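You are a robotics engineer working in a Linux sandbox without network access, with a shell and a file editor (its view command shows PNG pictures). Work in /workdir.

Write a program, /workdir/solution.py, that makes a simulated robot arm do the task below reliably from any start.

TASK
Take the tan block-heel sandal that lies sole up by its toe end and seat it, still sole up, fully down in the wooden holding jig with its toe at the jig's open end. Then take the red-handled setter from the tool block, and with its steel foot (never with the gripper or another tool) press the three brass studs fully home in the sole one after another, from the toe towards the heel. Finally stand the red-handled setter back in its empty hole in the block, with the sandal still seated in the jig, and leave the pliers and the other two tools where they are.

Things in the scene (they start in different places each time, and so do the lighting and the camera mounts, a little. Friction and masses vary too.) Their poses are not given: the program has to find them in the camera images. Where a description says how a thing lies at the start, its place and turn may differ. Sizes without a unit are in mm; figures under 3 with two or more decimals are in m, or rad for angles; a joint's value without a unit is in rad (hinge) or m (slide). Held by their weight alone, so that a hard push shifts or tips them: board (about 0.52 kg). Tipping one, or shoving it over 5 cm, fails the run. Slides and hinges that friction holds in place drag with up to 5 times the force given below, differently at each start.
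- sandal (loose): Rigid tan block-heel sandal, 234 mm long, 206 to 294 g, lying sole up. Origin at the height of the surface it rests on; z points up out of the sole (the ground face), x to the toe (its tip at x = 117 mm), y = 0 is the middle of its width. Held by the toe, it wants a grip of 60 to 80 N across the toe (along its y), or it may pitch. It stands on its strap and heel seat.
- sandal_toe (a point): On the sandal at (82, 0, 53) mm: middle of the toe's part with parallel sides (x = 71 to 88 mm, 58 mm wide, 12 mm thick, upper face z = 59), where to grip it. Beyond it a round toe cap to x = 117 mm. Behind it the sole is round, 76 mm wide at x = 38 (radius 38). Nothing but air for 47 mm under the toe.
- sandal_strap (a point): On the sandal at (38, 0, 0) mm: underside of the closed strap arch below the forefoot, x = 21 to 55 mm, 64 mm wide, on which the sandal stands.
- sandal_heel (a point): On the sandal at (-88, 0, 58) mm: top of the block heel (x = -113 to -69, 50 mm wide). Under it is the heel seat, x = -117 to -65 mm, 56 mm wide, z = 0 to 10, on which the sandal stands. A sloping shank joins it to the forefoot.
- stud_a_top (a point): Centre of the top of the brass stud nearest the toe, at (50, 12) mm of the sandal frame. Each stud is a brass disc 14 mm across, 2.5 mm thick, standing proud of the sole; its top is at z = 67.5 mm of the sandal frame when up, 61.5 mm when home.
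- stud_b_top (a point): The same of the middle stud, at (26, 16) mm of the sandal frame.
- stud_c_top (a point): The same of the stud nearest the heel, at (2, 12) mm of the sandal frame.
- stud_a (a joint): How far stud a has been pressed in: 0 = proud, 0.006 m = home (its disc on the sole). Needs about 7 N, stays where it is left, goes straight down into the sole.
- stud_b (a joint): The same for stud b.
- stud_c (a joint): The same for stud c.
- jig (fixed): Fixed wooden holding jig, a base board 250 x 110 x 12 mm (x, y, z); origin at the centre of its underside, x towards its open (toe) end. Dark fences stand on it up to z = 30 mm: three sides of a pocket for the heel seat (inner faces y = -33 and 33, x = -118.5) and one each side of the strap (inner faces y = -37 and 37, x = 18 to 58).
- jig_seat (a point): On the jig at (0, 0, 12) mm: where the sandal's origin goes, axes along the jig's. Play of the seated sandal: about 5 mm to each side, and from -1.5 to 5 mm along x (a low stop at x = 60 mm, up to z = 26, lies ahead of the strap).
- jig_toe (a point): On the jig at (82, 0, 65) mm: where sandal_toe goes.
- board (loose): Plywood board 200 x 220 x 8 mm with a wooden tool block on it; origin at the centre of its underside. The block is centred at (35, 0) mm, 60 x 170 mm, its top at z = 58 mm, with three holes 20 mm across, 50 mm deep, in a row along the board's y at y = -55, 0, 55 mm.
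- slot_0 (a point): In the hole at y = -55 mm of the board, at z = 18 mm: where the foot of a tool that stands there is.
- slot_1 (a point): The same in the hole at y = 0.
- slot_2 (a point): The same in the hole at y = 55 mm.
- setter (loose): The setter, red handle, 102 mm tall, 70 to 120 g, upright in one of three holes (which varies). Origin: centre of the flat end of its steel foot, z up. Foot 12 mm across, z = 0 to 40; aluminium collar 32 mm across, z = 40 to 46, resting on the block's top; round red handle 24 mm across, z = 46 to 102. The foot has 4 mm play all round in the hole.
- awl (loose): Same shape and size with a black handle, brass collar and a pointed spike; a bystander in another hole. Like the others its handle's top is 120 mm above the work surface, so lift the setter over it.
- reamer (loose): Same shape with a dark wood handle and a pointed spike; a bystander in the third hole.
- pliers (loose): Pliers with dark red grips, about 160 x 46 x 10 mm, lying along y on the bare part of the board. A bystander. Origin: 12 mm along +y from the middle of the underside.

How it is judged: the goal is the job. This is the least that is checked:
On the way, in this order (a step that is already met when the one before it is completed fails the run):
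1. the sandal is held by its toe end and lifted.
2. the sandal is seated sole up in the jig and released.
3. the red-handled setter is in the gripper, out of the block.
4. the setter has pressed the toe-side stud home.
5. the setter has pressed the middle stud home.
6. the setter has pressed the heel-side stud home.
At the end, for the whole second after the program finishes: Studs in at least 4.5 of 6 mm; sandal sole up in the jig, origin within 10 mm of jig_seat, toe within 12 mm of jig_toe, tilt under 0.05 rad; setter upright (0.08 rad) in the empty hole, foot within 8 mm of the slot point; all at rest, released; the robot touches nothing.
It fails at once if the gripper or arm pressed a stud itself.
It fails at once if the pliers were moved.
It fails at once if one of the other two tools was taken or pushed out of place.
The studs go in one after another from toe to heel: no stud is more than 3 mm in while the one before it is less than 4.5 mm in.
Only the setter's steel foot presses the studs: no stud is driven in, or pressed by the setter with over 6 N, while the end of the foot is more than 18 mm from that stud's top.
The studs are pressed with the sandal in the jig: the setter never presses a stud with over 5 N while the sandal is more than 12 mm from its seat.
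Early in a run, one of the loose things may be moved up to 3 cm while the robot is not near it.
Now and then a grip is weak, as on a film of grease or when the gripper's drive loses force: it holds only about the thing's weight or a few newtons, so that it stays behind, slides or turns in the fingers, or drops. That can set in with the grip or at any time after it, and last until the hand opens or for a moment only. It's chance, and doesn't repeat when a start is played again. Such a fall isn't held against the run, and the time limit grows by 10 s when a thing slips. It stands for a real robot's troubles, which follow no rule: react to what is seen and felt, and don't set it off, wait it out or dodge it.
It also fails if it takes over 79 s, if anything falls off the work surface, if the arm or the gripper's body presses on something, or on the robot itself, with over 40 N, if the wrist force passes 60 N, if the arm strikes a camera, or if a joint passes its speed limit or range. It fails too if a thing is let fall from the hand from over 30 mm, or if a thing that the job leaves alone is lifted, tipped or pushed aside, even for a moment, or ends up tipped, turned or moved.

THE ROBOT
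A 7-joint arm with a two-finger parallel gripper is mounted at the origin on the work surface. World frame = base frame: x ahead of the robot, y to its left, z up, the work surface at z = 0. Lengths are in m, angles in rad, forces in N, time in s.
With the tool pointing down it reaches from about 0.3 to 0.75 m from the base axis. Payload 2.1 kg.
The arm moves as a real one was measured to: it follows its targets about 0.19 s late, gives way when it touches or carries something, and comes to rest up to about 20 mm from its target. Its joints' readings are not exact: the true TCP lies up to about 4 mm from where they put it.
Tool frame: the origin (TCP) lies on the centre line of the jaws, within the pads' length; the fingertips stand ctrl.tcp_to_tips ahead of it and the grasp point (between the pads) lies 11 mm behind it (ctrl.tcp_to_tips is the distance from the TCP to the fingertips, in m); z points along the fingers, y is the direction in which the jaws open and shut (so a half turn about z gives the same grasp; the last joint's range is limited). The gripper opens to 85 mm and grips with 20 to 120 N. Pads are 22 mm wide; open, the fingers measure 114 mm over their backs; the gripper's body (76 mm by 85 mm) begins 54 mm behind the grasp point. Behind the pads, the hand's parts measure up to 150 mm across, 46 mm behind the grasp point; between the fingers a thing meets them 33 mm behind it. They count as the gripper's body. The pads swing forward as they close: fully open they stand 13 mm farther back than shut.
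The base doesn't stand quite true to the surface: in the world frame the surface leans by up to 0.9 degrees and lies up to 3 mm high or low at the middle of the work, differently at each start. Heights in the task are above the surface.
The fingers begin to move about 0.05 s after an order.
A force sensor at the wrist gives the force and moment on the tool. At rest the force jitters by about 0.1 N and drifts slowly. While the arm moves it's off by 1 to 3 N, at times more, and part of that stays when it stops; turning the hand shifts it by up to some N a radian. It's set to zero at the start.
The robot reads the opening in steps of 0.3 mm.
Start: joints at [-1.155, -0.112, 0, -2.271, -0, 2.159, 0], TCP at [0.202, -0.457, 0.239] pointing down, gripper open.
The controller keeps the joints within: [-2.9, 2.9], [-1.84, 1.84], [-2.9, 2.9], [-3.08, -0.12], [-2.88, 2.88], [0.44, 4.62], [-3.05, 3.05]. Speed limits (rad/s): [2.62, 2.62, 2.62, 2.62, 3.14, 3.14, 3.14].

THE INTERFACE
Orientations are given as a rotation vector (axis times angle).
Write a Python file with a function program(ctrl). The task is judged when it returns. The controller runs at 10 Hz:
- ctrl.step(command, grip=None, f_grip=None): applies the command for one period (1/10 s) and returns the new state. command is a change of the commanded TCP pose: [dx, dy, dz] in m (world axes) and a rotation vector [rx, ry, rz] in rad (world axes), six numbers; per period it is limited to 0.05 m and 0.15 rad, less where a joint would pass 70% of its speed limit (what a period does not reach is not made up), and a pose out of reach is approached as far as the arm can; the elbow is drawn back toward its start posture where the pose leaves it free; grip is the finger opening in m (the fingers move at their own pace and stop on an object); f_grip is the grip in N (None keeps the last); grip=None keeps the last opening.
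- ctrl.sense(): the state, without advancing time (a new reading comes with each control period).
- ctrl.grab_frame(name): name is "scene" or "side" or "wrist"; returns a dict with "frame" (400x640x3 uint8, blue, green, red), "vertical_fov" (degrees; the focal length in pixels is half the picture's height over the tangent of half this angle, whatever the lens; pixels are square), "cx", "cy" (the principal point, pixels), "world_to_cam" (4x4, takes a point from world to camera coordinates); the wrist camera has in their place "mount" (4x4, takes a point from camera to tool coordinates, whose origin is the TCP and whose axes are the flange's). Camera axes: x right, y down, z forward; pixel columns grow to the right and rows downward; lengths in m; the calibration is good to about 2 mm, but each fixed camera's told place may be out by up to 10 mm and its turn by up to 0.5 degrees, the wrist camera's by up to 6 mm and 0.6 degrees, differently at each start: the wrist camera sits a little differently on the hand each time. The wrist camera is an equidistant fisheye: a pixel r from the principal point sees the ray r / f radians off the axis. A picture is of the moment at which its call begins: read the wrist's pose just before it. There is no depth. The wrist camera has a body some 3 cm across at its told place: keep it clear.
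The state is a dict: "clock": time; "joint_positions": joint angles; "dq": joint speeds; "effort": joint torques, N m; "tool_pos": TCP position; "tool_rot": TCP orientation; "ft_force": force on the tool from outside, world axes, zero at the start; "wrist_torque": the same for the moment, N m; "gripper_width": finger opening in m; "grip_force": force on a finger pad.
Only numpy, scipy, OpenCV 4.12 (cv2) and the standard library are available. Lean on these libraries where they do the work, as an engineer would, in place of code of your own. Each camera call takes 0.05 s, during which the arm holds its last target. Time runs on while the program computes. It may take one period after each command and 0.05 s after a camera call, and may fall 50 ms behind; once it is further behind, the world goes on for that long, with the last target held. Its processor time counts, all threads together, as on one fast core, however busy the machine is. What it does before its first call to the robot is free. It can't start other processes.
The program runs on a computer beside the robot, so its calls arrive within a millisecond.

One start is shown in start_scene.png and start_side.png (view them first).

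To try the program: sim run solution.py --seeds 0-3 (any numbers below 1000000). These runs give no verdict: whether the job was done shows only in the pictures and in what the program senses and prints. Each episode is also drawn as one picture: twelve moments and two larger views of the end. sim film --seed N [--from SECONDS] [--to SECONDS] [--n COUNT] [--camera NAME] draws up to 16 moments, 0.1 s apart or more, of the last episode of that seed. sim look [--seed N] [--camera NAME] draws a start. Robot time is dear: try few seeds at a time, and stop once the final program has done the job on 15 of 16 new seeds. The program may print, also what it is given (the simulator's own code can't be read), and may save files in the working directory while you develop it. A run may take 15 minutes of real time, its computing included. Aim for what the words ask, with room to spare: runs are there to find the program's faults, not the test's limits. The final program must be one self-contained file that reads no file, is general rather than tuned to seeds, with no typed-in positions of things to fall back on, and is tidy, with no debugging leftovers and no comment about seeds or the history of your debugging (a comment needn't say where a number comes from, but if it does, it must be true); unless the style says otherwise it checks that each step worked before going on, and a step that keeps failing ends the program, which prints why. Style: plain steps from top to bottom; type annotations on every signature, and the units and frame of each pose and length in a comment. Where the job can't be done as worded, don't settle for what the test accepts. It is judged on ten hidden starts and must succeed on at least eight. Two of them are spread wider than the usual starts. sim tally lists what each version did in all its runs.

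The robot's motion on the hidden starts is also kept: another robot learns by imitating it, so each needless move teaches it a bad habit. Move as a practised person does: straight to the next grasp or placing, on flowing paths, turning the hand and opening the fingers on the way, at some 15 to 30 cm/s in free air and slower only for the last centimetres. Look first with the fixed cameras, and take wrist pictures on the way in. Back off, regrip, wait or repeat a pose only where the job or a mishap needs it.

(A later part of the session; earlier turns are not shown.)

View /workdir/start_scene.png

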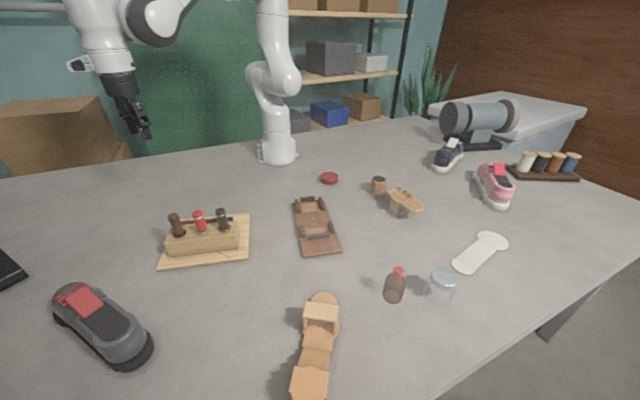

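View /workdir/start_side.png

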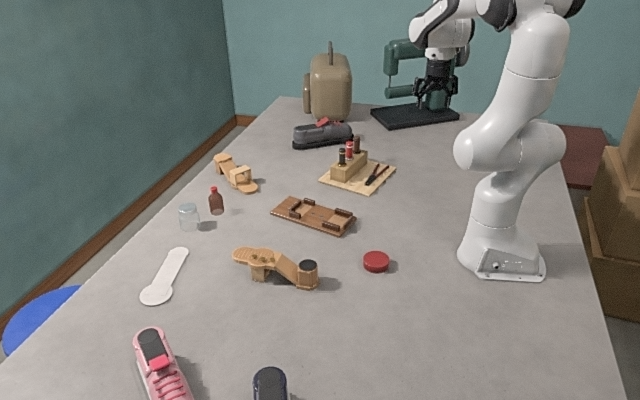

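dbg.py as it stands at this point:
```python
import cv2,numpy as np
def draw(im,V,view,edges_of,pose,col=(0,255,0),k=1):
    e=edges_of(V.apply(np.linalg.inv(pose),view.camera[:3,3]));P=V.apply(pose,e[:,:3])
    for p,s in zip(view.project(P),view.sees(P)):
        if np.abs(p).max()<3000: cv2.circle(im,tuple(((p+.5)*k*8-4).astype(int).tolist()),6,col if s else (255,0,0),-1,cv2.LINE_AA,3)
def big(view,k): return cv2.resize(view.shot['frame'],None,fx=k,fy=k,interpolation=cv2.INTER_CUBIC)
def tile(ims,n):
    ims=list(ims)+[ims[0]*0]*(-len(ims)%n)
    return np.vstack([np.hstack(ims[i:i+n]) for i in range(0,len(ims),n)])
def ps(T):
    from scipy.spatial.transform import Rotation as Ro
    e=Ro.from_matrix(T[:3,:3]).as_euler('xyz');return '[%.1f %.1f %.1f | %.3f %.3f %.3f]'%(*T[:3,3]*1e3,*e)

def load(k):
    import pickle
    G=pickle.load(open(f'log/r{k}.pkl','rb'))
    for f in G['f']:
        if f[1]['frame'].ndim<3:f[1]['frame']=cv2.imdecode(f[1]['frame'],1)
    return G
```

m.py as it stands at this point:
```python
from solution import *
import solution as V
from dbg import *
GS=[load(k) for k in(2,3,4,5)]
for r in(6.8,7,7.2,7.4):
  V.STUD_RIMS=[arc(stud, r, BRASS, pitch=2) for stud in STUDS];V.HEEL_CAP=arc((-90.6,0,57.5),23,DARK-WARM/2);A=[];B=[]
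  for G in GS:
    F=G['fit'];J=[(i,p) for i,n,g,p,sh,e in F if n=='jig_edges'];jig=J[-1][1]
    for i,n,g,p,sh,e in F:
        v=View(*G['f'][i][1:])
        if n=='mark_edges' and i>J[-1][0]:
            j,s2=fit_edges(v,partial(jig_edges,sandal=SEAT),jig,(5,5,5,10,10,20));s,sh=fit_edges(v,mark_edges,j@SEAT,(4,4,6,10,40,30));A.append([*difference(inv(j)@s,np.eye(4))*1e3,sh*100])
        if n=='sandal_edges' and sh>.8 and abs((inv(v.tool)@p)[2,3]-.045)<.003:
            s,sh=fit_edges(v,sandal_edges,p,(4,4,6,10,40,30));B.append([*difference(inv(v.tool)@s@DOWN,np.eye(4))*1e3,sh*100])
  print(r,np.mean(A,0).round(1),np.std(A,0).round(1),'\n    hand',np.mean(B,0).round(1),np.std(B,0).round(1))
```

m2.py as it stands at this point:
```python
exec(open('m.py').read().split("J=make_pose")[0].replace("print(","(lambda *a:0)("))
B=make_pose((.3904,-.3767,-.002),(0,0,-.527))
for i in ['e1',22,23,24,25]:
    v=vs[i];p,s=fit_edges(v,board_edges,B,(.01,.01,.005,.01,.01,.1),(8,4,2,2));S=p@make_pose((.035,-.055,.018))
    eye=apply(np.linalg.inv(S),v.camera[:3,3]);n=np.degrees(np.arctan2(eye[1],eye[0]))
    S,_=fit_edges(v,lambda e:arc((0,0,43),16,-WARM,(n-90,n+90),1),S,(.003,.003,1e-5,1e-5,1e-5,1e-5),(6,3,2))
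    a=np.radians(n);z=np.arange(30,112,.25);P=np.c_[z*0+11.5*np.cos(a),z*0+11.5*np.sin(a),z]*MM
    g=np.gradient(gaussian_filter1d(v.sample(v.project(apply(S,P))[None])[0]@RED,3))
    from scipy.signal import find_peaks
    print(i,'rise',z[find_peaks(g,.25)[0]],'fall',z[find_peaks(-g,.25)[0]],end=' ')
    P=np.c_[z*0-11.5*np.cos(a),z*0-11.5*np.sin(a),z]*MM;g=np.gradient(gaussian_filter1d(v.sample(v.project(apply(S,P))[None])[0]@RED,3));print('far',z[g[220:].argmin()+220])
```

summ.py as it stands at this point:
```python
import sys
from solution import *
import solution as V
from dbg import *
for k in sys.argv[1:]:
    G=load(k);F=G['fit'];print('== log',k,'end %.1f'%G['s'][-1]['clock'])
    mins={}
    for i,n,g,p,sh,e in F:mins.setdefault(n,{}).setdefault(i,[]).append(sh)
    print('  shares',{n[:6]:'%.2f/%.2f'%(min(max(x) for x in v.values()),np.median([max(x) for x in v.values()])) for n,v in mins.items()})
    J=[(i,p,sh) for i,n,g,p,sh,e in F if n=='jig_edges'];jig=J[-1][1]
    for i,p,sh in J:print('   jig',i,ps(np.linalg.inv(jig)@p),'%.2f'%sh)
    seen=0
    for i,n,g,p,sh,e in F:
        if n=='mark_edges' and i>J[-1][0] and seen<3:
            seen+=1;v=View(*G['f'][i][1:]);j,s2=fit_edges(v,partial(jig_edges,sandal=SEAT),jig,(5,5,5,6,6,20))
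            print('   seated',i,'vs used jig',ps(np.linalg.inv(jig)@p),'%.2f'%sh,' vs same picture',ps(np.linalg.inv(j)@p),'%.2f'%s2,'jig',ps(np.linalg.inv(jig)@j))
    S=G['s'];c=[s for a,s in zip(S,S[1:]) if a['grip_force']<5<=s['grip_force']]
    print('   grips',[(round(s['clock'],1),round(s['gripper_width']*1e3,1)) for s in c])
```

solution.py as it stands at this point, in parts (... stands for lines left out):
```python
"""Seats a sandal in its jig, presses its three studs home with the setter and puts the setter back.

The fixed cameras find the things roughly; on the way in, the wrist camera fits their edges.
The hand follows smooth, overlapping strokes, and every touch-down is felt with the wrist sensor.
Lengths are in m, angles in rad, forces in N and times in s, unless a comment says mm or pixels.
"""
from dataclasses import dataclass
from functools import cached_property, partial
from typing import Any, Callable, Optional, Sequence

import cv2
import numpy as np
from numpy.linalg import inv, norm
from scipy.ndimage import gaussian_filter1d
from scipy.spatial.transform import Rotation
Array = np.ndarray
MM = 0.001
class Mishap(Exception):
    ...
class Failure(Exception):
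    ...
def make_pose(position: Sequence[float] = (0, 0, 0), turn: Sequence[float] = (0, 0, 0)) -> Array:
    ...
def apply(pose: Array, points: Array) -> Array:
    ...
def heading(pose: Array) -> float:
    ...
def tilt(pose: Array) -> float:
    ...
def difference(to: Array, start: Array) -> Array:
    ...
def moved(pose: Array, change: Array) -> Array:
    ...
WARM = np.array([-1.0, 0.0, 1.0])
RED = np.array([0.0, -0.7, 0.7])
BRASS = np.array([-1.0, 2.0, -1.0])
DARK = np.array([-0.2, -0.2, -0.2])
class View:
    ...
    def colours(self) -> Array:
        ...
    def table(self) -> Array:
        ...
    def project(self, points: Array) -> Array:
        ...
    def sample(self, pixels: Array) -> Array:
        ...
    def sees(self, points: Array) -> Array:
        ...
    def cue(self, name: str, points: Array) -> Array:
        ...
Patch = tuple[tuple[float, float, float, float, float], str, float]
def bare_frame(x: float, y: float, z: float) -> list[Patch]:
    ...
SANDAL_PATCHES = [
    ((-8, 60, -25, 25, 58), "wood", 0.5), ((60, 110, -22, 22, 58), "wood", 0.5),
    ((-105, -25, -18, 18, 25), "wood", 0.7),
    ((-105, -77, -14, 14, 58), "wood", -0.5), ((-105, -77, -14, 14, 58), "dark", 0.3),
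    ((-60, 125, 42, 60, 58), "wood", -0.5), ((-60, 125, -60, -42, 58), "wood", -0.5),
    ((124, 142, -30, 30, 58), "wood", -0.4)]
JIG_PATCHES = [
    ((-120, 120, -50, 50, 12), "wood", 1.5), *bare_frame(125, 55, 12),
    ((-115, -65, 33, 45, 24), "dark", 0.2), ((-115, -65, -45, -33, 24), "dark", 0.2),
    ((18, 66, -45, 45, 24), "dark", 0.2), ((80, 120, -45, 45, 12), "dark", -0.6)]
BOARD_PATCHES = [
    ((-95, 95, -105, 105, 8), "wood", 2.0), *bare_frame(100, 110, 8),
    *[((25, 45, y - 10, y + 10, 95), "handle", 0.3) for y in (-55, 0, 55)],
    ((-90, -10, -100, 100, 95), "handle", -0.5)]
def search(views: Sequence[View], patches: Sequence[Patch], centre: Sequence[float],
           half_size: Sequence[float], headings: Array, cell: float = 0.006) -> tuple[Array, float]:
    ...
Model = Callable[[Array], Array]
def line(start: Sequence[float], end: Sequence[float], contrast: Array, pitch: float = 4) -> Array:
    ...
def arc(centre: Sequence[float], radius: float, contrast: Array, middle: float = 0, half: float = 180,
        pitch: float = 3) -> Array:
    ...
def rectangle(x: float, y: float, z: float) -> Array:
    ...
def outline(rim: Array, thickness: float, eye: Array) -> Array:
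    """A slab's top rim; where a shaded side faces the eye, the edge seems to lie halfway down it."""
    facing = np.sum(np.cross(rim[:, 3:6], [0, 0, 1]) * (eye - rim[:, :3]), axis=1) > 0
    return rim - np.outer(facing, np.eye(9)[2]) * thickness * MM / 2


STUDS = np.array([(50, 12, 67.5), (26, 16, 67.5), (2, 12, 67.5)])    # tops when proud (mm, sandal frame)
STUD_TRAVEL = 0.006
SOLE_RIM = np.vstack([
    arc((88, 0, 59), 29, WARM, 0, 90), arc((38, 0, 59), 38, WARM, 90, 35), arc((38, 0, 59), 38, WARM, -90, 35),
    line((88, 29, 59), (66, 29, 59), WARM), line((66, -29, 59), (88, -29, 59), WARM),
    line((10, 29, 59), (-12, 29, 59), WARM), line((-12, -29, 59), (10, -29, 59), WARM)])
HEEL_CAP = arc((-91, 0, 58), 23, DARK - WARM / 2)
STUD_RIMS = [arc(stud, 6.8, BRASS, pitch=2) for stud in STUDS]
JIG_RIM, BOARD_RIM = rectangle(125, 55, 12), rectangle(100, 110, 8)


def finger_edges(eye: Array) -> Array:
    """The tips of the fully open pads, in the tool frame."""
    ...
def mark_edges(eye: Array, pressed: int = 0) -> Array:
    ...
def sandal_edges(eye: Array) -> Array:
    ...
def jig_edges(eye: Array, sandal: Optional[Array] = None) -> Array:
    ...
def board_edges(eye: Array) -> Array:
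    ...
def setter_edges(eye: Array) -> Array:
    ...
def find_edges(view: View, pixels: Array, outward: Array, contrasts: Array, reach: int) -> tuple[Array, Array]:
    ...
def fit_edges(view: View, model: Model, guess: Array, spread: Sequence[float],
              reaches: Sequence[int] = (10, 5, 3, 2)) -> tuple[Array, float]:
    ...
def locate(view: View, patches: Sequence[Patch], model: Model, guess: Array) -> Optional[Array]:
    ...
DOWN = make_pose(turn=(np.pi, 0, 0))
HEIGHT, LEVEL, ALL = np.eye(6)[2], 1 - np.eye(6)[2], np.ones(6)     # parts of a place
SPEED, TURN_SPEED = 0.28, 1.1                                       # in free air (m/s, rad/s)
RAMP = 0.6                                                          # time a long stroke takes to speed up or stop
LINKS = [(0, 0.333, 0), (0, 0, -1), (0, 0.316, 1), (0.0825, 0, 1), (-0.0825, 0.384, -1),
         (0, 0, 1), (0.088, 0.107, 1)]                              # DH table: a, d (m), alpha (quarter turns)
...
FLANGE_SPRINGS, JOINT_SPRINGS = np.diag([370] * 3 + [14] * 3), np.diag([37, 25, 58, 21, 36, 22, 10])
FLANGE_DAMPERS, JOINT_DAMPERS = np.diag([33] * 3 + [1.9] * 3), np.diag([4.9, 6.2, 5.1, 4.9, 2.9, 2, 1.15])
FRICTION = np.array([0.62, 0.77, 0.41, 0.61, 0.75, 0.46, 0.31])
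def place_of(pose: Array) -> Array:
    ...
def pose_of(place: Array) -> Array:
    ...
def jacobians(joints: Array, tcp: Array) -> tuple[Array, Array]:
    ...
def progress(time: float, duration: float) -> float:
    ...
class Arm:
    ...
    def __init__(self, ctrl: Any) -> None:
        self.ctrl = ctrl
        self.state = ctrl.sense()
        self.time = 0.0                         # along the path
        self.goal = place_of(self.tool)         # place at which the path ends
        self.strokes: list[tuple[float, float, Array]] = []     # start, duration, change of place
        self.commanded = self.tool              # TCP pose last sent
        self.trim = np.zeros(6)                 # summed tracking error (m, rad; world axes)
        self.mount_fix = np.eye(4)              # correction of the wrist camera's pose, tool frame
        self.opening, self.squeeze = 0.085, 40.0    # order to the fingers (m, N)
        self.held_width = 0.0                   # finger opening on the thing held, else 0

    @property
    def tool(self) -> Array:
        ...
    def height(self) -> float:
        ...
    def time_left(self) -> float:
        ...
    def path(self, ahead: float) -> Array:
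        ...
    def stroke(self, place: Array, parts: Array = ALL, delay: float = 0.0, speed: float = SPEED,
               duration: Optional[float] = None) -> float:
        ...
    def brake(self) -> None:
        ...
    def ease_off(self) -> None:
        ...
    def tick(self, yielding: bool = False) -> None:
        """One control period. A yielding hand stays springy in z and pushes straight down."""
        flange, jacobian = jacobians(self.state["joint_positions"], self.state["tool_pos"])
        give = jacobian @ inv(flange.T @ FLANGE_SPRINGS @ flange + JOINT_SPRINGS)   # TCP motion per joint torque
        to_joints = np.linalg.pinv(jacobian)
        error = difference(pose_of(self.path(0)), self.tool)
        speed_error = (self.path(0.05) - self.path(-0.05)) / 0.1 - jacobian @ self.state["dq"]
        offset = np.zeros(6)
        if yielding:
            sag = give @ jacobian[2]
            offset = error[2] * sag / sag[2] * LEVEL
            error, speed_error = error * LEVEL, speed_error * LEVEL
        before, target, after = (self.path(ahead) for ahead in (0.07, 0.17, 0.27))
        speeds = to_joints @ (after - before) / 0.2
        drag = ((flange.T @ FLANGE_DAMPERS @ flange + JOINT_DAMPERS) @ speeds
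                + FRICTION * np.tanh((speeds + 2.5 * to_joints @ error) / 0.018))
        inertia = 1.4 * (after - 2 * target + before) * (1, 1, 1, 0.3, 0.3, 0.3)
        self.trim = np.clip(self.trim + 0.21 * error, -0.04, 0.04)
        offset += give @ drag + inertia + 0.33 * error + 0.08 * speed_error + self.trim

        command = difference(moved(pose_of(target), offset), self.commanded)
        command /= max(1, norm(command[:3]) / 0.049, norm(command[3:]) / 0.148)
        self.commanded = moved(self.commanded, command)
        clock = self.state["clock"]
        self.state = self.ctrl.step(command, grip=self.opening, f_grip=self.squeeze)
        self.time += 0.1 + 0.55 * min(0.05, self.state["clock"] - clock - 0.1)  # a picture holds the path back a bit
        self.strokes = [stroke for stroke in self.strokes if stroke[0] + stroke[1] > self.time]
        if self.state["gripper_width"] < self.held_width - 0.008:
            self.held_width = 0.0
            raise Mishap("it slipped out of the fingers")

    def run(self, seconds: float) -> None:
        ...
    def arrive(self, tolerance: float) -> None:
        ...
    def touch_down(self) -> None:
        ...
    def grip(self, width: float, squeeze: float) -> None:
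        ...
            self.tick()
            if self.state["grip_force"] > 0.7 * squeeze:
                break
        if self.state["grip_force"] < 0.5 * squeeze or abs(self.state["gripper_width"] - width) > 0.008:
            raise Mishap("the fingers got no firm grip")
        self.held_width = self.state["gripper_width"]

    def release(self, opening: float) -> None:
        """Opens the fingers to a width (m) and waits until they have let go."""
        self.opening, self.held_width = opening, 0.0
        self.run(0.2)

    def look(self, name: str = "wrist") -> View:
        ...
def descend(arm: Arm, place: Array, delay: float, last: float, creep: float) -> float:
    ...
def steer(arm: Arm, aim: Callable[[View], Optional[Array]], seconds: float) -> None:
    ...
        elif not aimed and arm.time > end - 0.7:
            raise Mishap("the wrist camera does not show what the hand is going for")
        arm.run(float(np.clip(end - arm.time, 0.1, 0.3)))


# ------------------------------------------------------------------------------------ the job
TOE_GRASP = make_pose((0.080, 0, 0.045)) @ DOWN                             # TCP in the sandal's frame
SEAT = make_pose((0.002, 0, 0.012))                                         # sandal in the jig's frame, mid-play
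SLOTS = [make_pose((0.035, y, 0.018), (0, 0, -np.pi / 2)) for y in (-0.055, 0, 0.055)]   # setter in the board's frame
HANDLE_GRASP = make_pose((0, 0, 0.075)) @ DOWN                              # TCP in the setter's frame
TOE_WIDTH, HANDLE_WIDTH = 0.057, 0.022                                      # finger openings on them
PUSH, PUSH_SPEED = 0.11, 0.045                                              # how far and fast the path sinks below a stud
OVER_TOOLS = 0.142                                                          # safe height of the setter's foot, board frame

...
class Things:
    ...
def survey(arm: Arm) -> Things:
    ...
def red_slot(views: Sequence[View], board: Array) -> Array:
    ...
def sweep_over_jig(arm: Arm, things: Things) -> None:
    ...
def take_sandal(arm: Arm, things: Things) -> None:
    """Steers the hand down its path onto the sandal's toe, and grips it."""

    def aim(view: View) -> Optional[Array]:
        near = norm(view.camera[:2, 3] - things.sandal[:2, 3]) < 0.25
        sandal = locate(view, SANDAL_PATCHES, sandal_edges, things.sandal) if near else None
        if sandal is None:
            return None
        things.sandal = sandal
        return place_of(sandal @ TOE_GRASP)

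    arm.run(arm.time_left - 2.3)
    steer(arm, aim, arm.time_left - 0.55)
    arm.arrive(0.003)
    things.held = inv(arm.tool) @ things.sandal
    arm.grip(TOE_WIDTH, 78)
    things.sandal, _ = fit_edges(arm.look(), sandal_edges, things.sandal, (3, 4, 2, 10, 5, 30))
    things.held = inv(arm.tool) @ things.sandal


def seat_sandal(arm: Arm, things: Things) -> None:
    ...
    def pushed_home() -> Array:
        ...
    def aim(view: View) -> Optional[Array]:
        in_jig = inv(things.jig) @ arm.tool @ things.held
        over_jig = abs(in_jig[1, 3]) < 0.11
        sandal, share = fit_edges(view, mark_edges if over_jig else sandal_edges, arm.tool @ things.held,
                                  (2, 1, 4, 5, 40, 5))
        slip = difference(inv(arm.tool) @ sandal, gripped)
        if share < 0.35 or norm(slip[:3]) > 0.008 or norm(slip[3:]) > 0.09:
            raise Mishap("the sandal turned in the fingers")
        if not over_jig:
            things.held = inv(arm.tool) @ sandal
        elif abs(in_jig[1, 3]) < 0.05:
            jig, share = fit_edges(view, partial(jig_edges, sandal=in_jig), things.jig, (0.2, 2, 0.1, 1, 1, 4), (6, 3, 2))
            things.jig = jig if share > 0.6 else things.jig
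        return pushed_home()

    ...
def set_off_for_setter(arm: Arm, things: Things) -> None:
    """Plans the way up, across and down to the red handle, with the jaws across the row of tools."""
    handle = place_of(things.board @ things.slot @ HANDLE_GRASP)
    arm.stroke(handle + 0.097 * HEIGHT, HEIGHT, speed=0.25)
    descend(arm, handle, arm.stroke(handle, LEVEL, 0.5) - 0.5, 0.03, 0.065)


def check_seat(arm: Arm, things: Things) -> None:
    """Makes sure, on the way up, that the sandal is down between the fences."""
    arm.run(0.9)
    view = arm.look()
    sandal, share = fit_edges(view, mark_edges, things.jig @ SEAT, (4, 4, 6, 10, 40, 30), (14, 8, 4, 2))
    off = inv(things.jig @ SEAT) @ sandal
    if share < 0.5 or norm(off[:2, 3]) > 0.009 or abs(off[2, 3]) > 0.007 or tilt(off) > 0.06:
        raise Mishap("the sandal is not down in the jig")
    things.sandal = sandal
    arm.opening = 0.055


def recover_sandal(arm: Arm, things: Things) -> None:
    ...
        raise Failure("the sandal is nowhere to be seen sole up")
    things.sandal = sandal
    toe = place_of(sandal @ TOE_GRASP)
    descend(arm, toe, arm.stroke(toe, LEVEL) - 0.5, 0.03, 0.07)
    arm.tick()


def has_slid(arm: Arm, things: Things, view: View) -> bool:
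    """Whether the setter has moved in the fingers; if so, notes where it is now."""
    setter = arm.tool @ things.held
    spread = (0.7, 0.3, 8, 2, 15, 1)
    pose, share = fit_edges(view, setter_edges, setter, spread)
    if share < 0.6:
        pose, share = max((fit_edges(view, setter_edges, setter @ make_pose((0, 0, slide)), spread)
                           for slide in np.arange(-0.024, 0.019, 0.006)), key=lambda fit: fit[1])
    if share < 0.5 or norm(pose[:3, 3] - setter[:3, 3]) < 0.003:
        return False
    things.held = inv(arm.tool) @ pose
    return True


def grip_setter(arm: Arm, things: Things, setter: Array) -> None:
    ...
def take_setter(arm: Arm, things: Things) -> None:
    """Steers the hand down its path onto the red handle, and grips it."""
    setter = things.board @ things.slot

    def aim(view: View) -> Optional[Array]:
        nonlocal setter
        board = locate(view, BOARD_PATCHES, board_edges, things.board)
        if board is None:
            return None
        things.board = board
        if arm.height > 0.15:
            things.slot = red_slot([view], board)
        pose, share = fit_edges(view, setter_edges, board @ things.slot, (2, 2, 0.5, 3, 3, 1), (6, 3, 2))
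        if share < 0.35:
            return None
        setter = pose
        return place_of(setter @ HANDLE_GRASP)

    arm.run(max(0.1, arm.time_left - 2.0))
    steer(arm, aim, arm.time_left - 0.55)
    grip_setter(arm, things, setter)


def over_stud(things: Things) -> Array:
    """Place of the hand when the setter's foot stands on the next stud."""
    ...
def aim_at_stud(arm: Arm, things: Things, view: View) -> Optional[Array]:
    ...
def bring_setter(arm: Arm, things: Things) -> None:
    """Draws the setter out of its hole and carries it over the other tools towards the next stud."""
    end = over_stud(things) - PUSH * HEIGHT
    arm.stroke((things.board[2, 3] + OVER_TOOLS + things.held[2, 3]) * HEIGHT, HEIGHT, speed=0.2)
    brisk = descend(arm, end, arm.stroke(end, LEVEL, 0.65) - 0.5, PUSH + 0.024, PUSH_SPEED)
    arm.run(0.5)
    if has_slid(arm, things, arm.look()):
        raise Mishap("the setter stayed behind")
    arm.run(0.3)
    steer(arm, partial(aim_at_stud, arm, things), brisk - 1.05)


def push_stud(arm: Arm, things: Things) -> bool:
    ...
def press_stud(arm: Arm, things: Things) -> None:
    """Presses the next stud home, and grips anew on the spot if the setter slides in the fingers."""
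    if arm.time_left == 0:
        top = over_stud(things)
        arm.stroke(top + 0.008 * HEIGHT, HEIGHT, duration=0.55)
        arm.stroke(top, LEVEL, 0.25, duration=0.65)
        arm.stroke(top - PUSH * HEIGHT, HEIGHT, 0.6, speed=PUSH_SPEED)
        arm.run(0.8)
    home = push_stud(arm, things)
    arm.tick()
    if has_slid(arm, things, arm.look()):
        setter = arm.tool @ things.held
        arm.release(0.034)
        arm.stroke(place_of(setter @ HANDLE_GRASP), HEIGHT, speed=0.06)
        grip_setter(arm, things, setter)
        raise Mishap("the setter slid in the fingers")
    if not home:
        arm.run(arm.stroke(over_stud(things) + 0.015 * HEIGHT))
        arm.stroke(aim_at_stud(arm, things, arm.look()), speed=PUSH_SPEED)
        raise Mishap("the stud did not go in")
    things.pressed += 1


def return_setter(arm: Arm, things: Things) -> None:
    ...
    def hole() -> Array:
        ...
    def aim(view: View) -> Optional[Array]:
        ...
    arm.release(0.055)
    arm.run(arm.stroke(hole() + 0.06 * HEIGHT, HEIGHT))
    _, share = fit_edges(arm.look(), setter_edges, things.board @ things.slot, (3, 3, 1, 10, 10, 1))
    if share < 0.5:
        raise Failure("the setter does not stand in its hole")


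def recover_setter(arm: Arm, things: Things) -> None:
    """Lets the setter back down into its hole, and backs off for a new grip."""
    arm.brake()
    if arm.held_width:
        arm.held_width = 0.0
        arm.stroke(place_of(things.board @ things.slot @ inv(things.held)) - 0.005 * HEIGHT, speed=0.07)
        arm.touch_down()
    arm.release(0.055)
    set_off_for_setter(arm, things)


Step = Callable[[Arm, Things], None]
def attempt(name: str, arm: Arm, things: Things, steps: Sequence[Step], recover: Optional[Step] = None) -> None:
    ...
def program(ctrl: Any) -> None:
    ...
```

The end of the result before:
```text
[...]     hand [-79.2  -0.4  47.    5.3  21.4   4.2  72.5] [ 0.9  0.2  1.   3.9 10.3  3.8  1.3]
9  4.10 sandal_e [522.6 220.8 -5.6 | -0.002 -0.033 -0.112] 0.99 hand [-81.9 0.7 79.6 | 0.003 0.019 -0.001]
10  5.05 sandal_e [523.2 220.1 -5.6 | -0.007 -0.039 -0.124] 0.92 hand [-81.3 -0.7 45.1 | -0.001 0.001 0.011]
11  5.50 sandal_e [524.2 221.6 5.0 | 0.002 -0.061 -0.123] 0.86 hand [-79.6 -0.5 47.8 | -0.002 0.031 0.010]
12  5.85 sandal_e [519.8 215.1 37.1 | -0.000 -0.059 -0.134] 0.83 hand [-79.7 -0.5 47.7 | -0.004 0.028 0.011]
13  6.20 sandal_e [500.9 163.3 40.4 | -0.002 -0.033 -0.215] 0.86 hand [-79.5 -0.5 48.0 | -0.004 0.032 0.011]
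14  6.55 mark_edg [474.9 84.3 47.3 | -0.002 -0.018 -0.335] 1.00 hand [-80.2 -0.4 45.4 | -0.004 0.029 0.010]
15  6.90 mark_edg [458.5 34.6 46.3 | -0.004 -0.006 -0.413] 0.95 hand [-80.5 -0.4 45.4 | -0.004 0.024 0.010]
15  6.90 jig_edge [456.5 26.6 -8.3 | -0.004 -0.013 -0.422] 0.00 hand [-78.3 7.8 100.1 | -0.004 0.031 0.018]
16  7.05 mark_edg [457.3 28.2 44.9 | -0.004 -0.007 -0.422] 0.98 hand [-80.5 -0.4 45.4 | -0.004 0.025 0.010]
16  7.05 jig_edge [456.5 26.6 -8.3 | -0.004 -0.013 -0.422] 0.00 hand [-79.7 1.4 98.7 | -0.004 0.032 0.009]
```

```bash
cd /workdir; cat > m.py <<'E'
from solution import *
import solution as V
from dbg import *
V.HEEL_CAP=arc((-90.6,0,57.5),23,DARK-WARM/2)
for k in(1,2,3,4,5):
    G=load(k);F=G['fit'];print(k);last=-1
    for i,n,g,p,sh,e in F:
        v=View(*G['f'][i][1:])
        if sh<.8 or i==last or n not in('jig_edges','sandal_edges','board_edges') or i>22 and n!='board_edges' or i>26:continue
        last=i;l=make_pose(p[:3,3],(0,0,heading(p)))
        s,sh=fit_edges(v,getattr(V,n),l,(10,10,10,50,50,50),(10,5,3,2,2));o=''
        if n=='sandal_edges':o=' rim only %.3f'%difference(fit_edges(v,lambda e:outline(SOLE_RIM,12,e),l,(10,10,10,50,50,50))[0],l)[4]+' marks %.3f'%difference(fit_edges(v,mark_edges,l,(10,10,10,50,50,50))[0],l)[4]
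        print('  ',i,n[:5],'z %.0f'%(v.tool[2,3]*1e3),difference(s,l)[3:5].round(3),'%.2f'%sh,o)
E
python3 m.py
```

```text
1
   4 jig_e z 192 [-0.016  0.008] 0.90 
   8 sanda z 191 [0.004 0.003] 0.78  rim only -0.015 marks 0.013
   9 sanda z 180 [-0.014 -0.007] 0.91  rim only -0.010 marks 0.015
   10 sanda z 136 [-0.014 -0.016] 0.93  rim only -0.020 marks -0.004
   11 sanda z 91 [-0.007 -0.013] 0.92  rim only -0.025 marks -0.012
   12 sanda z 40 [-0.009 -0.012] 0.86  rim only -0.015 marks -0.018
   20 jig_e z 97 [-0.002 -0.003] 0.44 
   21 jig_e z 91 [-0.051 -0.101] 0.40 
   23 board z 191 [-0.023  0.017] 1.00 
   24 board z 192 [-0.019  0.022] 0.91 
   25 board z 183 [-0.057 -0.08 ] 0.85 
   26 board z 155 [-0.018  0.022] 0.89 
2
   3 jig_e z 191 [-0.027 -0.002] 0.92 
   4 jig_e z 184 [-0.017 -0.013] 0.92 
   5 jig_e z 181 [ 0.007 -0.026] 0.93 
   6 sanda z 178 [-0.009 -0.022] 0.96  rim only -0.008 marks -0.027
   7 sanda z 173 [-0.018 -0.031] 0.99  rim only -0.039 marks -0.036
   8 sanda z 124 [-0.015 -0.037] 0.99  rim only -0.048 marks -0.042
   9 sanda z 75 [-0.019 -0.046] 0.93  rim only -0.047 marks -0.032
   10 sanda z 42 [-0.023 -0.044] 0.85  rim only -0.050 marks -0.023
   11 sanda z 55 [-0.016 -0.064] 0.85  rim only -0.069 marks -0.040
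   12 sanda z 87 [-0.019 -0.06 ] 0.82  rim only -0.069 marks -0.035
   13 sanda z 89 [-0.01  -0.038] 0.76  rim only -0.045 marks -0.010
   18 board z 189 [-0.001 -0.008] 0.95 
   19 board z 191 [-0.013 -0.009] 1.00 
   20 board z 188 [-0.01  -0.006] 0.92 
   21 board z 165 [-0.01  -0.009] 0.88 
   22 board z 118 [-0.029 -0.095] 0.81 
   23 board z 105 [0.003 0.006] 0.91 
3
   3 jig_e z 190 [-0.03  0.01] 0.92 
   4 jig_e z 185 [-0.026  0.008] 0.93 
   5 jig_e z 181 [-0.002 -0.   ] 0.94 
   6 sanda z 177 [-0.021 -0.006] 0.98  rim only -0.013 marks -0.012
   7 sanda z 144 [-0.023 -0.005] 1.00  rim only -0.022 marks -0.012
   8 sanda z 89 [-0.026 -0.01 ] 0.99  rim only -0.022 marks -0.013
   9 sanda z 60 [-0.027 -0.013] 0.89  rim only -0.024 marks -0.023
   10 sanda z 43 [-0.025 -0.014] 0.88  rim only -0.024 marks -0.009
   11 sanda z 56 [-0.016 -0.031] 0.83  rim only -0.040 marks -0.009
   16 board z 190 [-0.018  0.002] 1.00 
   17 board z 191 [-0.013 -0.   ] 0.94 
   18 board z 190 [-0.021 -0.096] 0.83 
   19 board z 164 [-0.017  0.01 ] 0.91 
   20 board z 123 [-0.015  0.012] 0.88 
4
   3 jig_e z 193 [-0.012  0.006] 0.90 
   4 jig_e z 186 [-0.002  0.005] 0.91 
   5 jig_e z 181 [ 0.009 -0.009] 0.93 
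   7 sanda z 181 [ 0.037 -0.026] 0.90  rim only -0.014 marks 0.002
   8 sanda z 180 [ 0.018 -0.025] 0.97  rim only 0.000 marks -0.018
   9 sanda z 163 [-0.01  -0.012] 0.99  rim only -0.022 marks 0.003
   10 sanda z 116 [-0.001 -0.02 ] 1.00  rim only -0.028 marks 0.010
   11 sanda z 73 [ 0.003 -0.019] 0.97  rim only -0.030 marks 0.005
   12 sanda z 46 [-0.    -0.017] 0.85  rim only -0.024 marks 0.004
   13 sanda z 61 [ 0.009 -0.019] 0.96  rim only -0.028 marks -0.008
   14 sanda z 190 [-0.015 -0.022] 1.00  rim only -0.025 marks -0.014
   15 sanda z 190 [-0.005 -0.022] 0.99  rim only -0.024 marks -0.037
   16 sanda z 180 [-0.001 -0.023] 0.99  rim only -0.024 marks -0.020
   17 sanda z 132 [ 0.006 -0.017] 0.99  rim only -0.028 marks -0.008
   18 sanda z 81 [ 0.006 -0.018] 0.98  rim only -0.030 marks 0.004
   19 sanda z 66 [ 0.005 -0.018] 0.98  rim only -0.029 marks -0.003
   20 sanda z 47 [-0.001 -0.018] 0.94  rim only -0.025 marks -0.005
   21 sanda z 58 [ 0.003 -0.032] 0.92  rim only -0.040 marks -0.020
   22 sanda z 91 [ 0.006 -0.039] 0.92  rim only -0.043 marks -0.026
5
   3 jig_e z 189 [-0.001 -0.005] 0.92 
   4 jig_e z 184 [ 0.005 -0.011] 0.93 
   5 jig_e z 180 [ 0.015 -0.003] 0.92 
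   6 sanda z 178 [ 0.018 -0.018] 0.93  rim only -0.016 marks -0.001
   7 sanda z 181 [ 0.013 -0.019] 0.99  rim only -0.017 marks -0.018
   8 sanda z 160 [-0.003 -0.023] 1.00  rim only -0.037 marks -0.032
   9 sanda z 111 [ 0.008 -0.026] 0.99  rim only -0.038 marks -0.018
   10 sanda z 68 [ 0.011 -0.03 ] 0.90  rim only -0.038 marks -0.029
   11 sanda z 46 [ 0.001 -0.025] 0.88  rim only -0.033 marks -0.015
   12 sanda z 58 [ 0.015 -0.045] 0.88  rim only -0.050 marks -0.045
   13 sanda z 91 [ 0.013 -0.04 ] 0.86  rim only -0.052 marks -0.030
   14 sanda z 93 [ 0.006 -0.018] 0.90  rim only -0.027 marks -0.015
   16 jig_e z 95 [-0.002  0.075] 0.50 
   17 jig_e z 93 [ 0.001 -0.066] 0.45 
   19 board z 191 [-0.004 -0.007] 1.00 
   20 board z 190 [-0.    -0.005] 0.99 
   21 board z 189 [-0.005 -0.005] 0.92 
   22 board z 170 [-0.003 -0.007] 0.87 
   23 board z 126 [-0.002 -0.006] 0.90
```

```bash
cd /workdir; cat > m2.py <<'E'
from solution import *
import solution as V
from dbg import *
GS=[load(k) for k in(1,2,3,4,5)]
for hw,hx,hz in((29,-91,58),(28.5,-90.6,57.5),(28.2,-90.6,56.5),(28.5,-90,56.5)):
  V.SOLE_RIM=np.vstack([SOLE_RIM[:-12],line((10,hw,59),(-12,hw,59),WARM),line((-12,-hw,59),(10,-hw,59),WARM)]);V.HEEL_CAP=arc((hx,0,hz),23,DARK-WARM/2);A=[];B=[];C=[]
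  for G in GS[1:]:
    F=G['fit'];J=[(i,p) for i,n,g,p,sh,e in F if n=='jig_edges'];jig=J[-1][1];done=0
    for i,n,g,p,sh,e in F:
        v=View(*G['f'][i][1:])
        if n=='mark_edges' and i>J[-1][0] and not done:
            done=1;s,sh=fit_edges(v,mark_edges,jig@SEAT,(4,4,6,10,40,30),(14,8,4,2));A.append([*difference(inv(jig)@s,np.eye(4))*1e3,sh*100])
        if n=='sandal_edges' and sh>.8 and p[2,3]<.002:
            s,sh=fit_edges(v,sandal_edges,p,(4,4,6,10,40,30));(B if v.tool[2,3]>.15 else C).append([difference(inv(make_pose(turn=(0,0,heading(s))))@s,np.eye(4))[4]*1e3,sh*100])
  print(hw,hx,hz,np.mean(A,0).round(1),np.std(A,0).round(1),'far',np.mean(B,0).round(1),'near',np.mean(C,0).round(1))
E
python3 m2.py
```

```text
29 -91 58 [  4.7  -1.   11.4   0.4 -25.5  -3.2  98.7] [0.1 0.8 0.5 0.4 8.1 1.4 1. ] far [-25.9  98.2] near [-24.9  94.4]
28.5 -90.6 57.5 [  4.1  -1.   12.1   0.3 -17.5  -3.5  99.3] [0.2 0.8 0.5 0.4 8.2 1.4 0.7] far [-20.   98.2] near [-18.9  95.6]
28.2 -90.6 56.5 [  3.7  -1.   12.5   0.3 -13.   -3.7  99.3] [0.2 0.8 0.5 0.4 8.3 1.4 0.7] far [-17.1  98.1] near [-18.2  93.8]
28.5 -90 56.5 [ 3.1 -1.  13.3  0.2 -3.7 -4.  99.3] [0.2 0.8 0.5 0.4 8.8 1.3 0.7] far [-12.1  98.2] near [-18.3  95.7]
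```

```bash
cd /workdir; cat > ed.py <<'E'
class Ed:
    def __init__(s,f='solution.py'):s.f=f;s.s=open(f).read()
    def rep(s,a,b):
        assert s.s.count(a)==1,(s.s.count(a),a)
        s.s=s.s.replace(a,b)
    def between(s,a,b,new):
        i=s.s.index(a);j=s.s.index(b,i) if b else len(s.s);s.s=s.s[:i]+new+s.s[j:]
    def save(s):open(s.f,'w').write(s.s)
E
python3 - <<'E'
from ed import Ed
e=Ed();rep=e.rep;between=e.between
rep("line((10, 29, 59), (-12, 29, 59), WARM), line((-12, -29, 59), (10, -29, 59), WARM)","line((10, 28.5, 59), (-12, 28.5, 59), WARM), line((-12, -28.5, 59), (10, -28.5, 59), WARM)")
rep("arc((-91, 0, 58), 23","arc((-90.3, 0, 57), 23")
rep("make_pose((0.002, 0, 0.012))   ","make_pose((0.0015, 0, 0.012))  ")
rep("from dataclasses","from contextlib import suppress\nfrom dataclasses")
rep('''        self.held_width = 0.0                   # finger opening on the thing held, else 0
''','''        self.held_width = 0.0                   # finger opening on the thing held, else 0
        self.needed_force = 0.0                 # least grip that the thing held needs
''')
between('        if self.state["gripper_width"] < self.held_width','    def run(','''        if self.state["gripper_width"] < self.held_width - 0.005:
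            self.let_go(self.held_width + 0.028)
            raise Mishap("it slipped out of the fingers")
        if self.state["grip_force"] < self.needed_force:
            self.needed_force = 0.0
            raise Mishap("the grip went weak")

''')
between('    def release(','    def look(','''    def let_go(self, opening: float) -> None:
        """Orders the fingers open to a width (m)."""
        self.opening, self.held_width, self.needed_force = min(opening, 0.085), 0.0, 0.0

    def release(self, opening: float) -> None:
        """Opens the fingers to a width (m) and waits until they are clear of what they held."""
        self.let_go(opening)
        self.run(0.2)

    def set_down(self, place: Array, opening: float) -> None:
        """After a mishap: lowers what is still in the hand towards a place, and opens the fingers (m)."""
        self.needed_force = 0.0
        if self.held_width:
            self.stroke(place, speed=0.08)
            with suppress(Mishap):
                self.touch_down()
            self.ease_off()
        self.release(opening)

''')
rep('''    arm.grip(TOE_WIDTH, 78)
''','''    arm.grip(TOE_WIDTH, 78)
    arm.needed_force = 30
''')
rep('''    things.held = inv(arm.tool) @ things.sandal
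    arm.grip(''','''    arm.grip(''')
rep('''        if not over_jig:
''','''        things.sandal = sandal
        if not over_jig:
''')
between("def check_seat(","def has_slid(",'''def is_seated(sandal: Array, jig: Array) -> bool:
    """Whether a sandal is down between the jig's fences, from their poses."""
    off = inv(jig @ SEAT) @ sandal
    return bool(norm(off[:2, 3]) < 0.009 and abs(off[2, 3]) < 0.007 and tilt(off) < 0.06)


def check_seat(arm: Arm, things: Things) -> None:
    """Makes sure, on the way up, that the sandal is seated."""
    arm.run(0.9)
    sandal, share = fit_edges(arm.look(), mark_edges, things.jig @ SEAT, (4, 4, 6, 10, 40, 30), (14, 8, 4, 2))
    if share < 0.5 or not is_seated(sandal, things.jig):
        raise Mishap("the sandal is not down in the jig")
    things.sandal = sandal


def find_sandal_again(arm: Arm, things: Things) -> None:
    """Rises over where the sandal was last seen, and finds it on the table or on the jig."""
    centre, turn = (*things.sandal[:2, 3], things.jig[2, 3]), heading(things.sandal)
    above = place_of(make_pose(centre, (0, 0, turn)) @ TOE_GRASP) + 0.145 * HEIGHT
    arm.stroke(above, HEIGHT)
    arm.stroke(above, LEVEL, 0.4)
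    arm.run(arm.time_left - 0.1)
    view = arm.look()
    guesses = [make_pose(centre, (0, 0, turn)), things.jig,
               search([view], SANDAL_PATCHES, centre, (0.18, 0.18), turn + np.linspace(-1.2, 1.2, 21))[0]]
    rests = [make_pose((0, 0, z), (0, pitch, 0)) for z, pitch in ((0, 0), (0.012, 0), (0.018, 0.11), (0.022, -0.11))]
    sandal, share = max((fit_edges(view, sandal_edges, guess @ rest, (15, 15, 10, 100, 100, 150), (20, 12, 6, 3, 2))
                         for guess in guesses for rest in rests), key=lambda fit: fit[1])
    if share < 0.5 or tilt(sandal) > 0.5:
        raise Failure("the sandal is nowhere to be seen sole up")
    things.sandal = sandal
    jig, share = fit_edges(view, partial(jig_edges, sandal=inv(things.jig) @ sandal), things.jig, (3, 3, 1, 3, 3, 10))
    if share > 0.7 and norm(sandal[:2, 3] - jig[:2, 3]) < 0.05:
        things.jig = jig


def recover_sandal(arm: Arm, things: Things) -> bool:
    """Sets the sandal down, looks how it lies and plans the way on; returns whether it is seated after all."""
    arm.brake()
    arm.set_down(np.r_[arm.goal[:2], things.jig[2, 3] + 0.038, arm.goal[3:]], 0.085)
    find_sandal_again(arm, things)
    if is_seated(things.sandal, things.jig):
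        set_off_for_setter(arm, things)
        return True
    toe = place_of(things.sandal @ TOE_GRASP)
    descend(arm, toe, arm.stroke(toe, LEVEL) - 0.5, 0.03, 0.07)
    return False


''')
rep("    arm.run(arm.time_left - 2.3)\n","    arm.run(max(0.1, arm.time_left - 2.3))\n")
rep("    arm.run(max(0.1, arm.time_left - 2.0))\n","    arm.opening = 0.055\n    arm.run(max(0.1, arm.time_left - 2.0))\n")
rep('''    if has_slid(arm, things, arm.look()):
        raise Mishap("the setter stayed behind")''','''    if has_slid(arm, things, arm.look()) or arm.state["grip_force"] < 30:
        raise Mishap("the grip on the setter is weak")''')
between("def recover_setter(",None,'''def recover_setter(arm: Arm, things: Things) -> bool:
    """Lets the setter back down into its hole and plans the way to a new grip."""
    arm.brake()
    arm.set_down(place_of(things.board @ things.slot @ inv(things.held)) - 0.008 * HEIGHT, 0.055)
    set_off_for_setter(arm, things)
    return False


def attempt(name: str, arm: Arm, things: Things, steps: Sequence[Callable[[Arm, Things], None]],
            recover: Optional[Callable[[Arm, Things], bool]] = None) -> None:
    """Runs steps in order; after a mishap, starts them over unless the recovery finds their work done."""
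    for _ in range(4):
        try:
            for step in steps:
                step(arm, things)
            return
        except Mishap as mishap:
            print(f"{arm.state['clock']:.1f} s, {name}: {mishap}")
            if recover is not None and recover(arm, things):
                return
    raise Failure(f"{name} keeps failing")


def program(ctrl: Any) -> None:
    """Does the whole job."""
    arm = Arm(ctrl)
    try:
        things = survey(arm)
        sweep_over_jig(arm, things)
        attempt("seating the sandal", arm, things, [take_sandal, seat_sandal, set_off_for_setter, check_seat],
                recover_sandal)
        attempt("fetching the setter", arm, things, [take_setter, bring_setter], recover_setter)
        for stud in "abc":
            attempt(f"pressing stud {stud}", arm, things, [press_stud])
        return_setter(arm, things)
        print("Done: the sandal is seated, its studs are home and the setter is back in its hole.")
    except (Failure, Mishap) as reason:
        print(f"Stopped: {reason}.")
''')
e.save()
E
cat solution.py wrap.py > dev.py; time sim run dev.py --seeds 6-13; python3 summ.py $(seq 6 13) | grep -v "   jig"
```

```text
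seed 6: ran (27.55 s, 0.2 s of it while the program computed)
  peaks (forces smoothed over 0.04 s; joint_speed as a share of its limit): {'wrist_N': 22.11, 'joint_speed': 0.4}
  printed:
    6.5 s, seating the sandal: the sandal turned in the fingers
    Done: the sandal is seated, its studs are home and the setter is back in its hole.
    log 7
seed 7: ran (26.08 s, 0.23 s of it while the program computed)
  peaks (forces smoothed over 0.04 s; joint_speed as a share of its limit): {'wrist_N': 23.11, 'joint_speed': 0.45}
  printed:
    Done: the sandal is seated, its studs are home and the setter is back in its hole.
    log 6
seed 8: ran (27.92 s, 0.28 s of it while the program computed)
  peaks (forces smoothed over 0.04 s; joint_speed as a share of its limit): {'wrist_N': 21.46, 'joint_speed': 0.29}
  printed:
    Done: the sandal is seated, its studs are home and the setter is back in its hole.
    log 8
seed 9: ran (28.47 s, 0.17 s of it while the program computed)
  peaks (forces smoothed over 0.04 s; joint_speed as a share of its limit): {'wrist_N': 22.25, 'joint_speed': 0.27}
  printed:
    Done: the sandal is seated, its studs are home and the setter is back in its hole.
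    log 9
seed 10: ran (33.32 s, 0.22 s of it while the program computed)
  peaks (forces smoothed over 0.04 s; joint_speed as a share of its limit): {'wrist_N': 22.37, 'joint_speed': 0.36}
  printed:
    9.8 s, seating the sandal: the sandal is not down in the jig
    Done: the sandal is seated, its studs are home and the setter is back in its hole.
    log 10
seed 11: ran (26.32 s, 0.12 s of it while the program computed)
  peaks (forces smoothed over 0.04 s; joint_speed as a share of its limit): {'wrist_N': 22.29, 'joint_speed': 0.34}
  printed:
    Done: the sandal is seated, its studs are home and the setter is back in its hole.
    log 11
seed 12: ran (26.0 s, 0.15 s of it while the program computed)
  peaks (forces smoothed over 0.04 s; joint_speed as a share of its limit): {'wrist_N': 21.55, 'joint_speed': 0.32}
  printed:
    Done: the sandal is seated, its studs are home and the setter is back in its hole.
    log 12
seed 13: ran (26.57 s, 0.17 s of it while the program computed)
  peaks (forces smoothed over 0.04 s; joint_speed as a share of its limit): {'wrist_N': 21.97, 'joint_speed': 0.3}
  printed:
    Done: the sandal is seated, its studs are home and the setter is back in its hole.
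    log 13
seed 6 drawn, picture: /workdir/pics/film_29_6.png
seed 7 drawn, picture: /workdir/pics/film_29_7.png
seed 8 drawn, picture: /workdir/pics/film_29_8.png
seed 9 drawn, picture: /workdir/pics/film_29_9.png
seed 10 drawn, picture: /workdir/pics/film_29_10.png
seed 11 drawn, picture: /workdir/pics/film_29_11.png
seed 12 drawn, picture: /workdir/pics/film_29_12.png
seed 13 drawn, picture: /workdir/pics/film_29_13.png
8 run
== log 6 end 24.7
  shares {'finger': '1.00/1.00', 'jig_ed': '0.92/0.93', 'sandal': '0.88/0.97', 'mark_e': '0.97/0.99', 'board_': '0.83/0.89', 'setter': '0.00/0.85'}
   seated 15 vs used jig [4.6 -0.6 13.2 | 0.000 -0.023 -0.003] 1.00  vs same picture [4.5 1.1 14.1 | 0.000 -0.023 -0.004] 1.00 jig [0.2 -1.6 -0.9 | 0.000 -0.001 0.001]
   seated 25 vs used jig [4.1 -2.5 14.3 | 0.001 -0.021 -0.011] 0.97  vs same picture [5.4 1.6 15.8 | 0.001 -0.025 -0.013] 1.00 jig [-1.4 -4.2 -1.5 | -0.001 0.003 0.001]
   seated 26 vs used jig [4.0 -2.0 15.4 | 0.000 -0.019 0.002] 1.00  vs same picture [5.2 1.8 16.1 | -0.001 -0.021 0.002] 0.98 jig [-1.2 -3.8 -0.7 | 0.001 0.001 -0.001]
   grips [(5.0, 56.2), (12.0, 21.9)]
== log 7 end 26.2
  shares {'finger': '1.00/1.00', 'jig_ed': '0.92/0.93', 'sandal': '0.87/0.96', 'mark_e': '0.86/0.98', 'board_': '0.84/0.90', 'setter': '0.00/0.81'}
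   seated 24 vs used jig [3.3 -5.1 12.6 | -0.021 -0.002 -0.010] 1.00  vs same picture [3.1 -4.0 13.7 | -0.020 -0.005 -0.011] 0.97 jig [0.2 -1.1 -1.0 | -0.000 0.003 0.001]
   seated 25 vs used jig [2.9 -5.0 12.9 | -0.021 -0.001 -0.003] 0.98  vs same picture [3.0 -4.3 12.6 | -0.020 -0.001 -0.004] 0.91 jig [-0.2 -0.7 0.2 | -0.001 0.000 0.001]
   grips [(5.0, 56.2), (13.4, 21.9)]
== log 8 end 26.6
  shares {'finger': '1.00/1.00', 'jig_ed': '0.00/0.92', 'sandal': '0.86/0.94', 'mark_e': '0.99/1.00', 'board_': '0.84/0.89', 'setter': '0.00/0.76'}
   seated 21 vs used jig [4.0 -0.8 12.7 | 0.001 -0.006 -0.009] 1.00  vs same picture [5.5 -0.3 13.2 | 0.001 -0.008 -0.006] 1.00 jig [-1.5 -0.5 -0.4 | -0.000 0.002 -0.003]
   seated 31 vs used jig [5.4 -1.3 12.8 | 0.000 -0.006 -0.005] 1.00  vs same picture [5.2 0.2 14.2 | 0.001 -0.007 -0.002] 0.99 jig [0.2 -1.4 -1.4 | -0.000 0.001 -0.002]
   seated 32 vs used jig [4.8 -1.7 13.0 | 0.000 -0.005 0.000] 0.99  vs same picture [5.2 0.2 14.1 | -0.000 -0.006 0.002] 0.99 jig [-0.4 -1.9 -1.0 | 0.001 0.001 -0.002]
   grips [(6.1, 56.2), (14.0, 21.9)]
== log 9 end 27.1
  shares {'finger': '1.00/1.00', 'jig_ed': '0.92/0.94', 'sandal': '0.86/0.95', 'mark_e': '0.94/1.00', 'board_': '0.89/0.91', 'setter': '0.00/0.79'}
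   seated 19 vs used jig [1.6 -1.9 12.7 | 0.000 0.000 -0.004] 1.00  vs same picture [2.5 -0.9 12.7 | 0.000 -0.004 0.000] 1.00 jig [-1.0 -1.1 -0.1 | -0.000 0.005 -0.004]
   seated 30 vs used jig [4.1 -0.9 12.5 | -0.000 0.001 -0.004] 0.99  vs same picture [1.9 -1.1 13.0 | -0.000 -0.001 0.000] 1.00 jig [2.2 0.2 -0.5 | 0.000 0.002 -0.004]
   seated 31 vs used jig [3.8 -1.6 12.8 | -0.000 0.001 0.003] 1.00  vs same picture [1.8 -1.6 14.3 | -0.001 -0.001 0.008] 0.96 jig [2.0 0.0 -1.5 | 0.001 0.003 -0.005]
   grips [(5.9, 56.2), (13.7, 21.9)]
== log 10 end 32.0
  shares {'finger': '1.00/1.00', 'jig_ed': '0.91/0.99', 'sandal': '0.78/0.91', 'mark_e': '0.98/1.00', 'board_': '0.87/0.93', 'setter': '0.00/0.85'}
   seated 27 vs used jig [1.9 -1.0 12.2 | -0.000 -0.012 -0.006] 1.00  vs same picture [1.7 0.3 12.3 | 0.000 -0.015 -0.004] 1.00 jig [0.2 -1.2 -0.1 | -0.000 0.002 -0.001]
   seated 38 vs used jig [0.5 -1.6 13.4 | -0.000 -0.011 -0.013] 1.00  vs same picture [1.8 -0.0 14.1 | -0.000 -0.015 -0.010] 0.98 jig [-1.4 -1.5 -0.7 | 0.000 0.004 -0.003]
   seated 39 vs used jig [0.4 -1.3 14.7 | -0.000 -0.008 -0.004] 1.00  vs same picture [1.7 -0.2 14.7 | -0.001 -0.012 -0.004] 1.00 jig [-1.3 -1.1 0.0 | 0.001 0.004 -0.000]
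   grips [(5.6, 56.2), (13.0, 56.2), (19.3, 21.9)]
== log 11 end 25.0
  shares {'finger': '1.00/1.00', 'jig_ed': '0.92/0.98', 'sandal': '0.87/0.98', 'mark_e': '0.88/0.97', 'board_': '0.87/0.91', 'setter': '0.00/0.85'}
   seated 17 vs used jig [4.5 -0.5 13.2 | 0.000 -0.019 -0.004] 1.00  vs same picture [4.7 0.5 12.6 | -0.000 -0.016 0.004] 1.00 jig [-0.2 -0.9 0.6 | 0.000 -0.003 -0.007]
   seated 28 vs used jig [4.9 1.3 12.5 | 0.000 -0.020 -0.001] 0.88  vs same picture [4.1 0.8 14.1 | 0.001 -0.017 0.003] 0.98 jig [0.8 0.5 -1.6 | -0.001 -0.002 -0.005]
   grips [(4.8, 56.2), (11.8, 21.9)]
== log 12 end 24.6
  shares {'finger': '1.00/1.00', 'jig_ed': '0.00/0.92', 'sandal': '0.91/0.95', 'mark_e': '0.94/1.00', 'board_': '0.83/0.90', 'setter': '0.00/0.87'}
   seated 17 vs used jig [3.5 -0.4 11.5 | 0.000 -0.014 0.000] 1.00  vs same picture [4.1 1.2 12.9 | 0.000 -0.011 0.000] 1.00 jig [-0.6 -1.6 -1.4 | -0.000 -0.002 -0.000]
   seated 26 vs used jig [3.7 -0.8 12.5 | -0.000 -0.012 -0.001] 1.00  vs same picture [4.5 0.9 13.4 | 0.000 -0.012 -0.000] 1.00 jig [-0.8 -1.7 -0.9 | -0.000 0.001 -0.001]
   seated 27 vs used jig [3.2 -1.2 12.9 | -0.000 -0.011 0.004] 0.99  vs same picture [4.4 0.4 13.5 | 0.000 -0.013 0.005] 0.97 jig [-1.2 -1.6 -0.6 | -0.000 0.002 -0.001]
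   grips [(5.5, 56.2), (12.5, 21.9)]
== log 13 end 25.2
  shares {'finger': '1.00/1.00', 'jig_ed': '0.00/0.92', 'sandal': '0.81/0.96', 'mark_e': '1.00/1.00', 'board_': '0.86/0.91', 'setter': '0.00/0.84'}
   seated 18 vs used jig [3.8 -0.3 12.9 | -0.000 -0.012 -0.002] 1.00  vs same picture [4.1 0.6 14.3 | 0.000 -0.014 -0.001] 1.00 jig [-0.3 -0.9 -1.4 | -0.000 0.002 -0.001]
   seated 30 vs used jig [5.2 -0.3 12.9 | -0.000 -0.011 0.004] 1.00  vs same picture [3.6 0.2 14.2 | -0.002 -0.014 0.006] 0.99 jig [1.5 -0.5 -1.3 | 0.002 0.003 -0.001]
   grips [(5.3, 56.2), (12.3, 21.9)]

real	7m2.391s
user	0m0.076s
sys	0m0.025s
```

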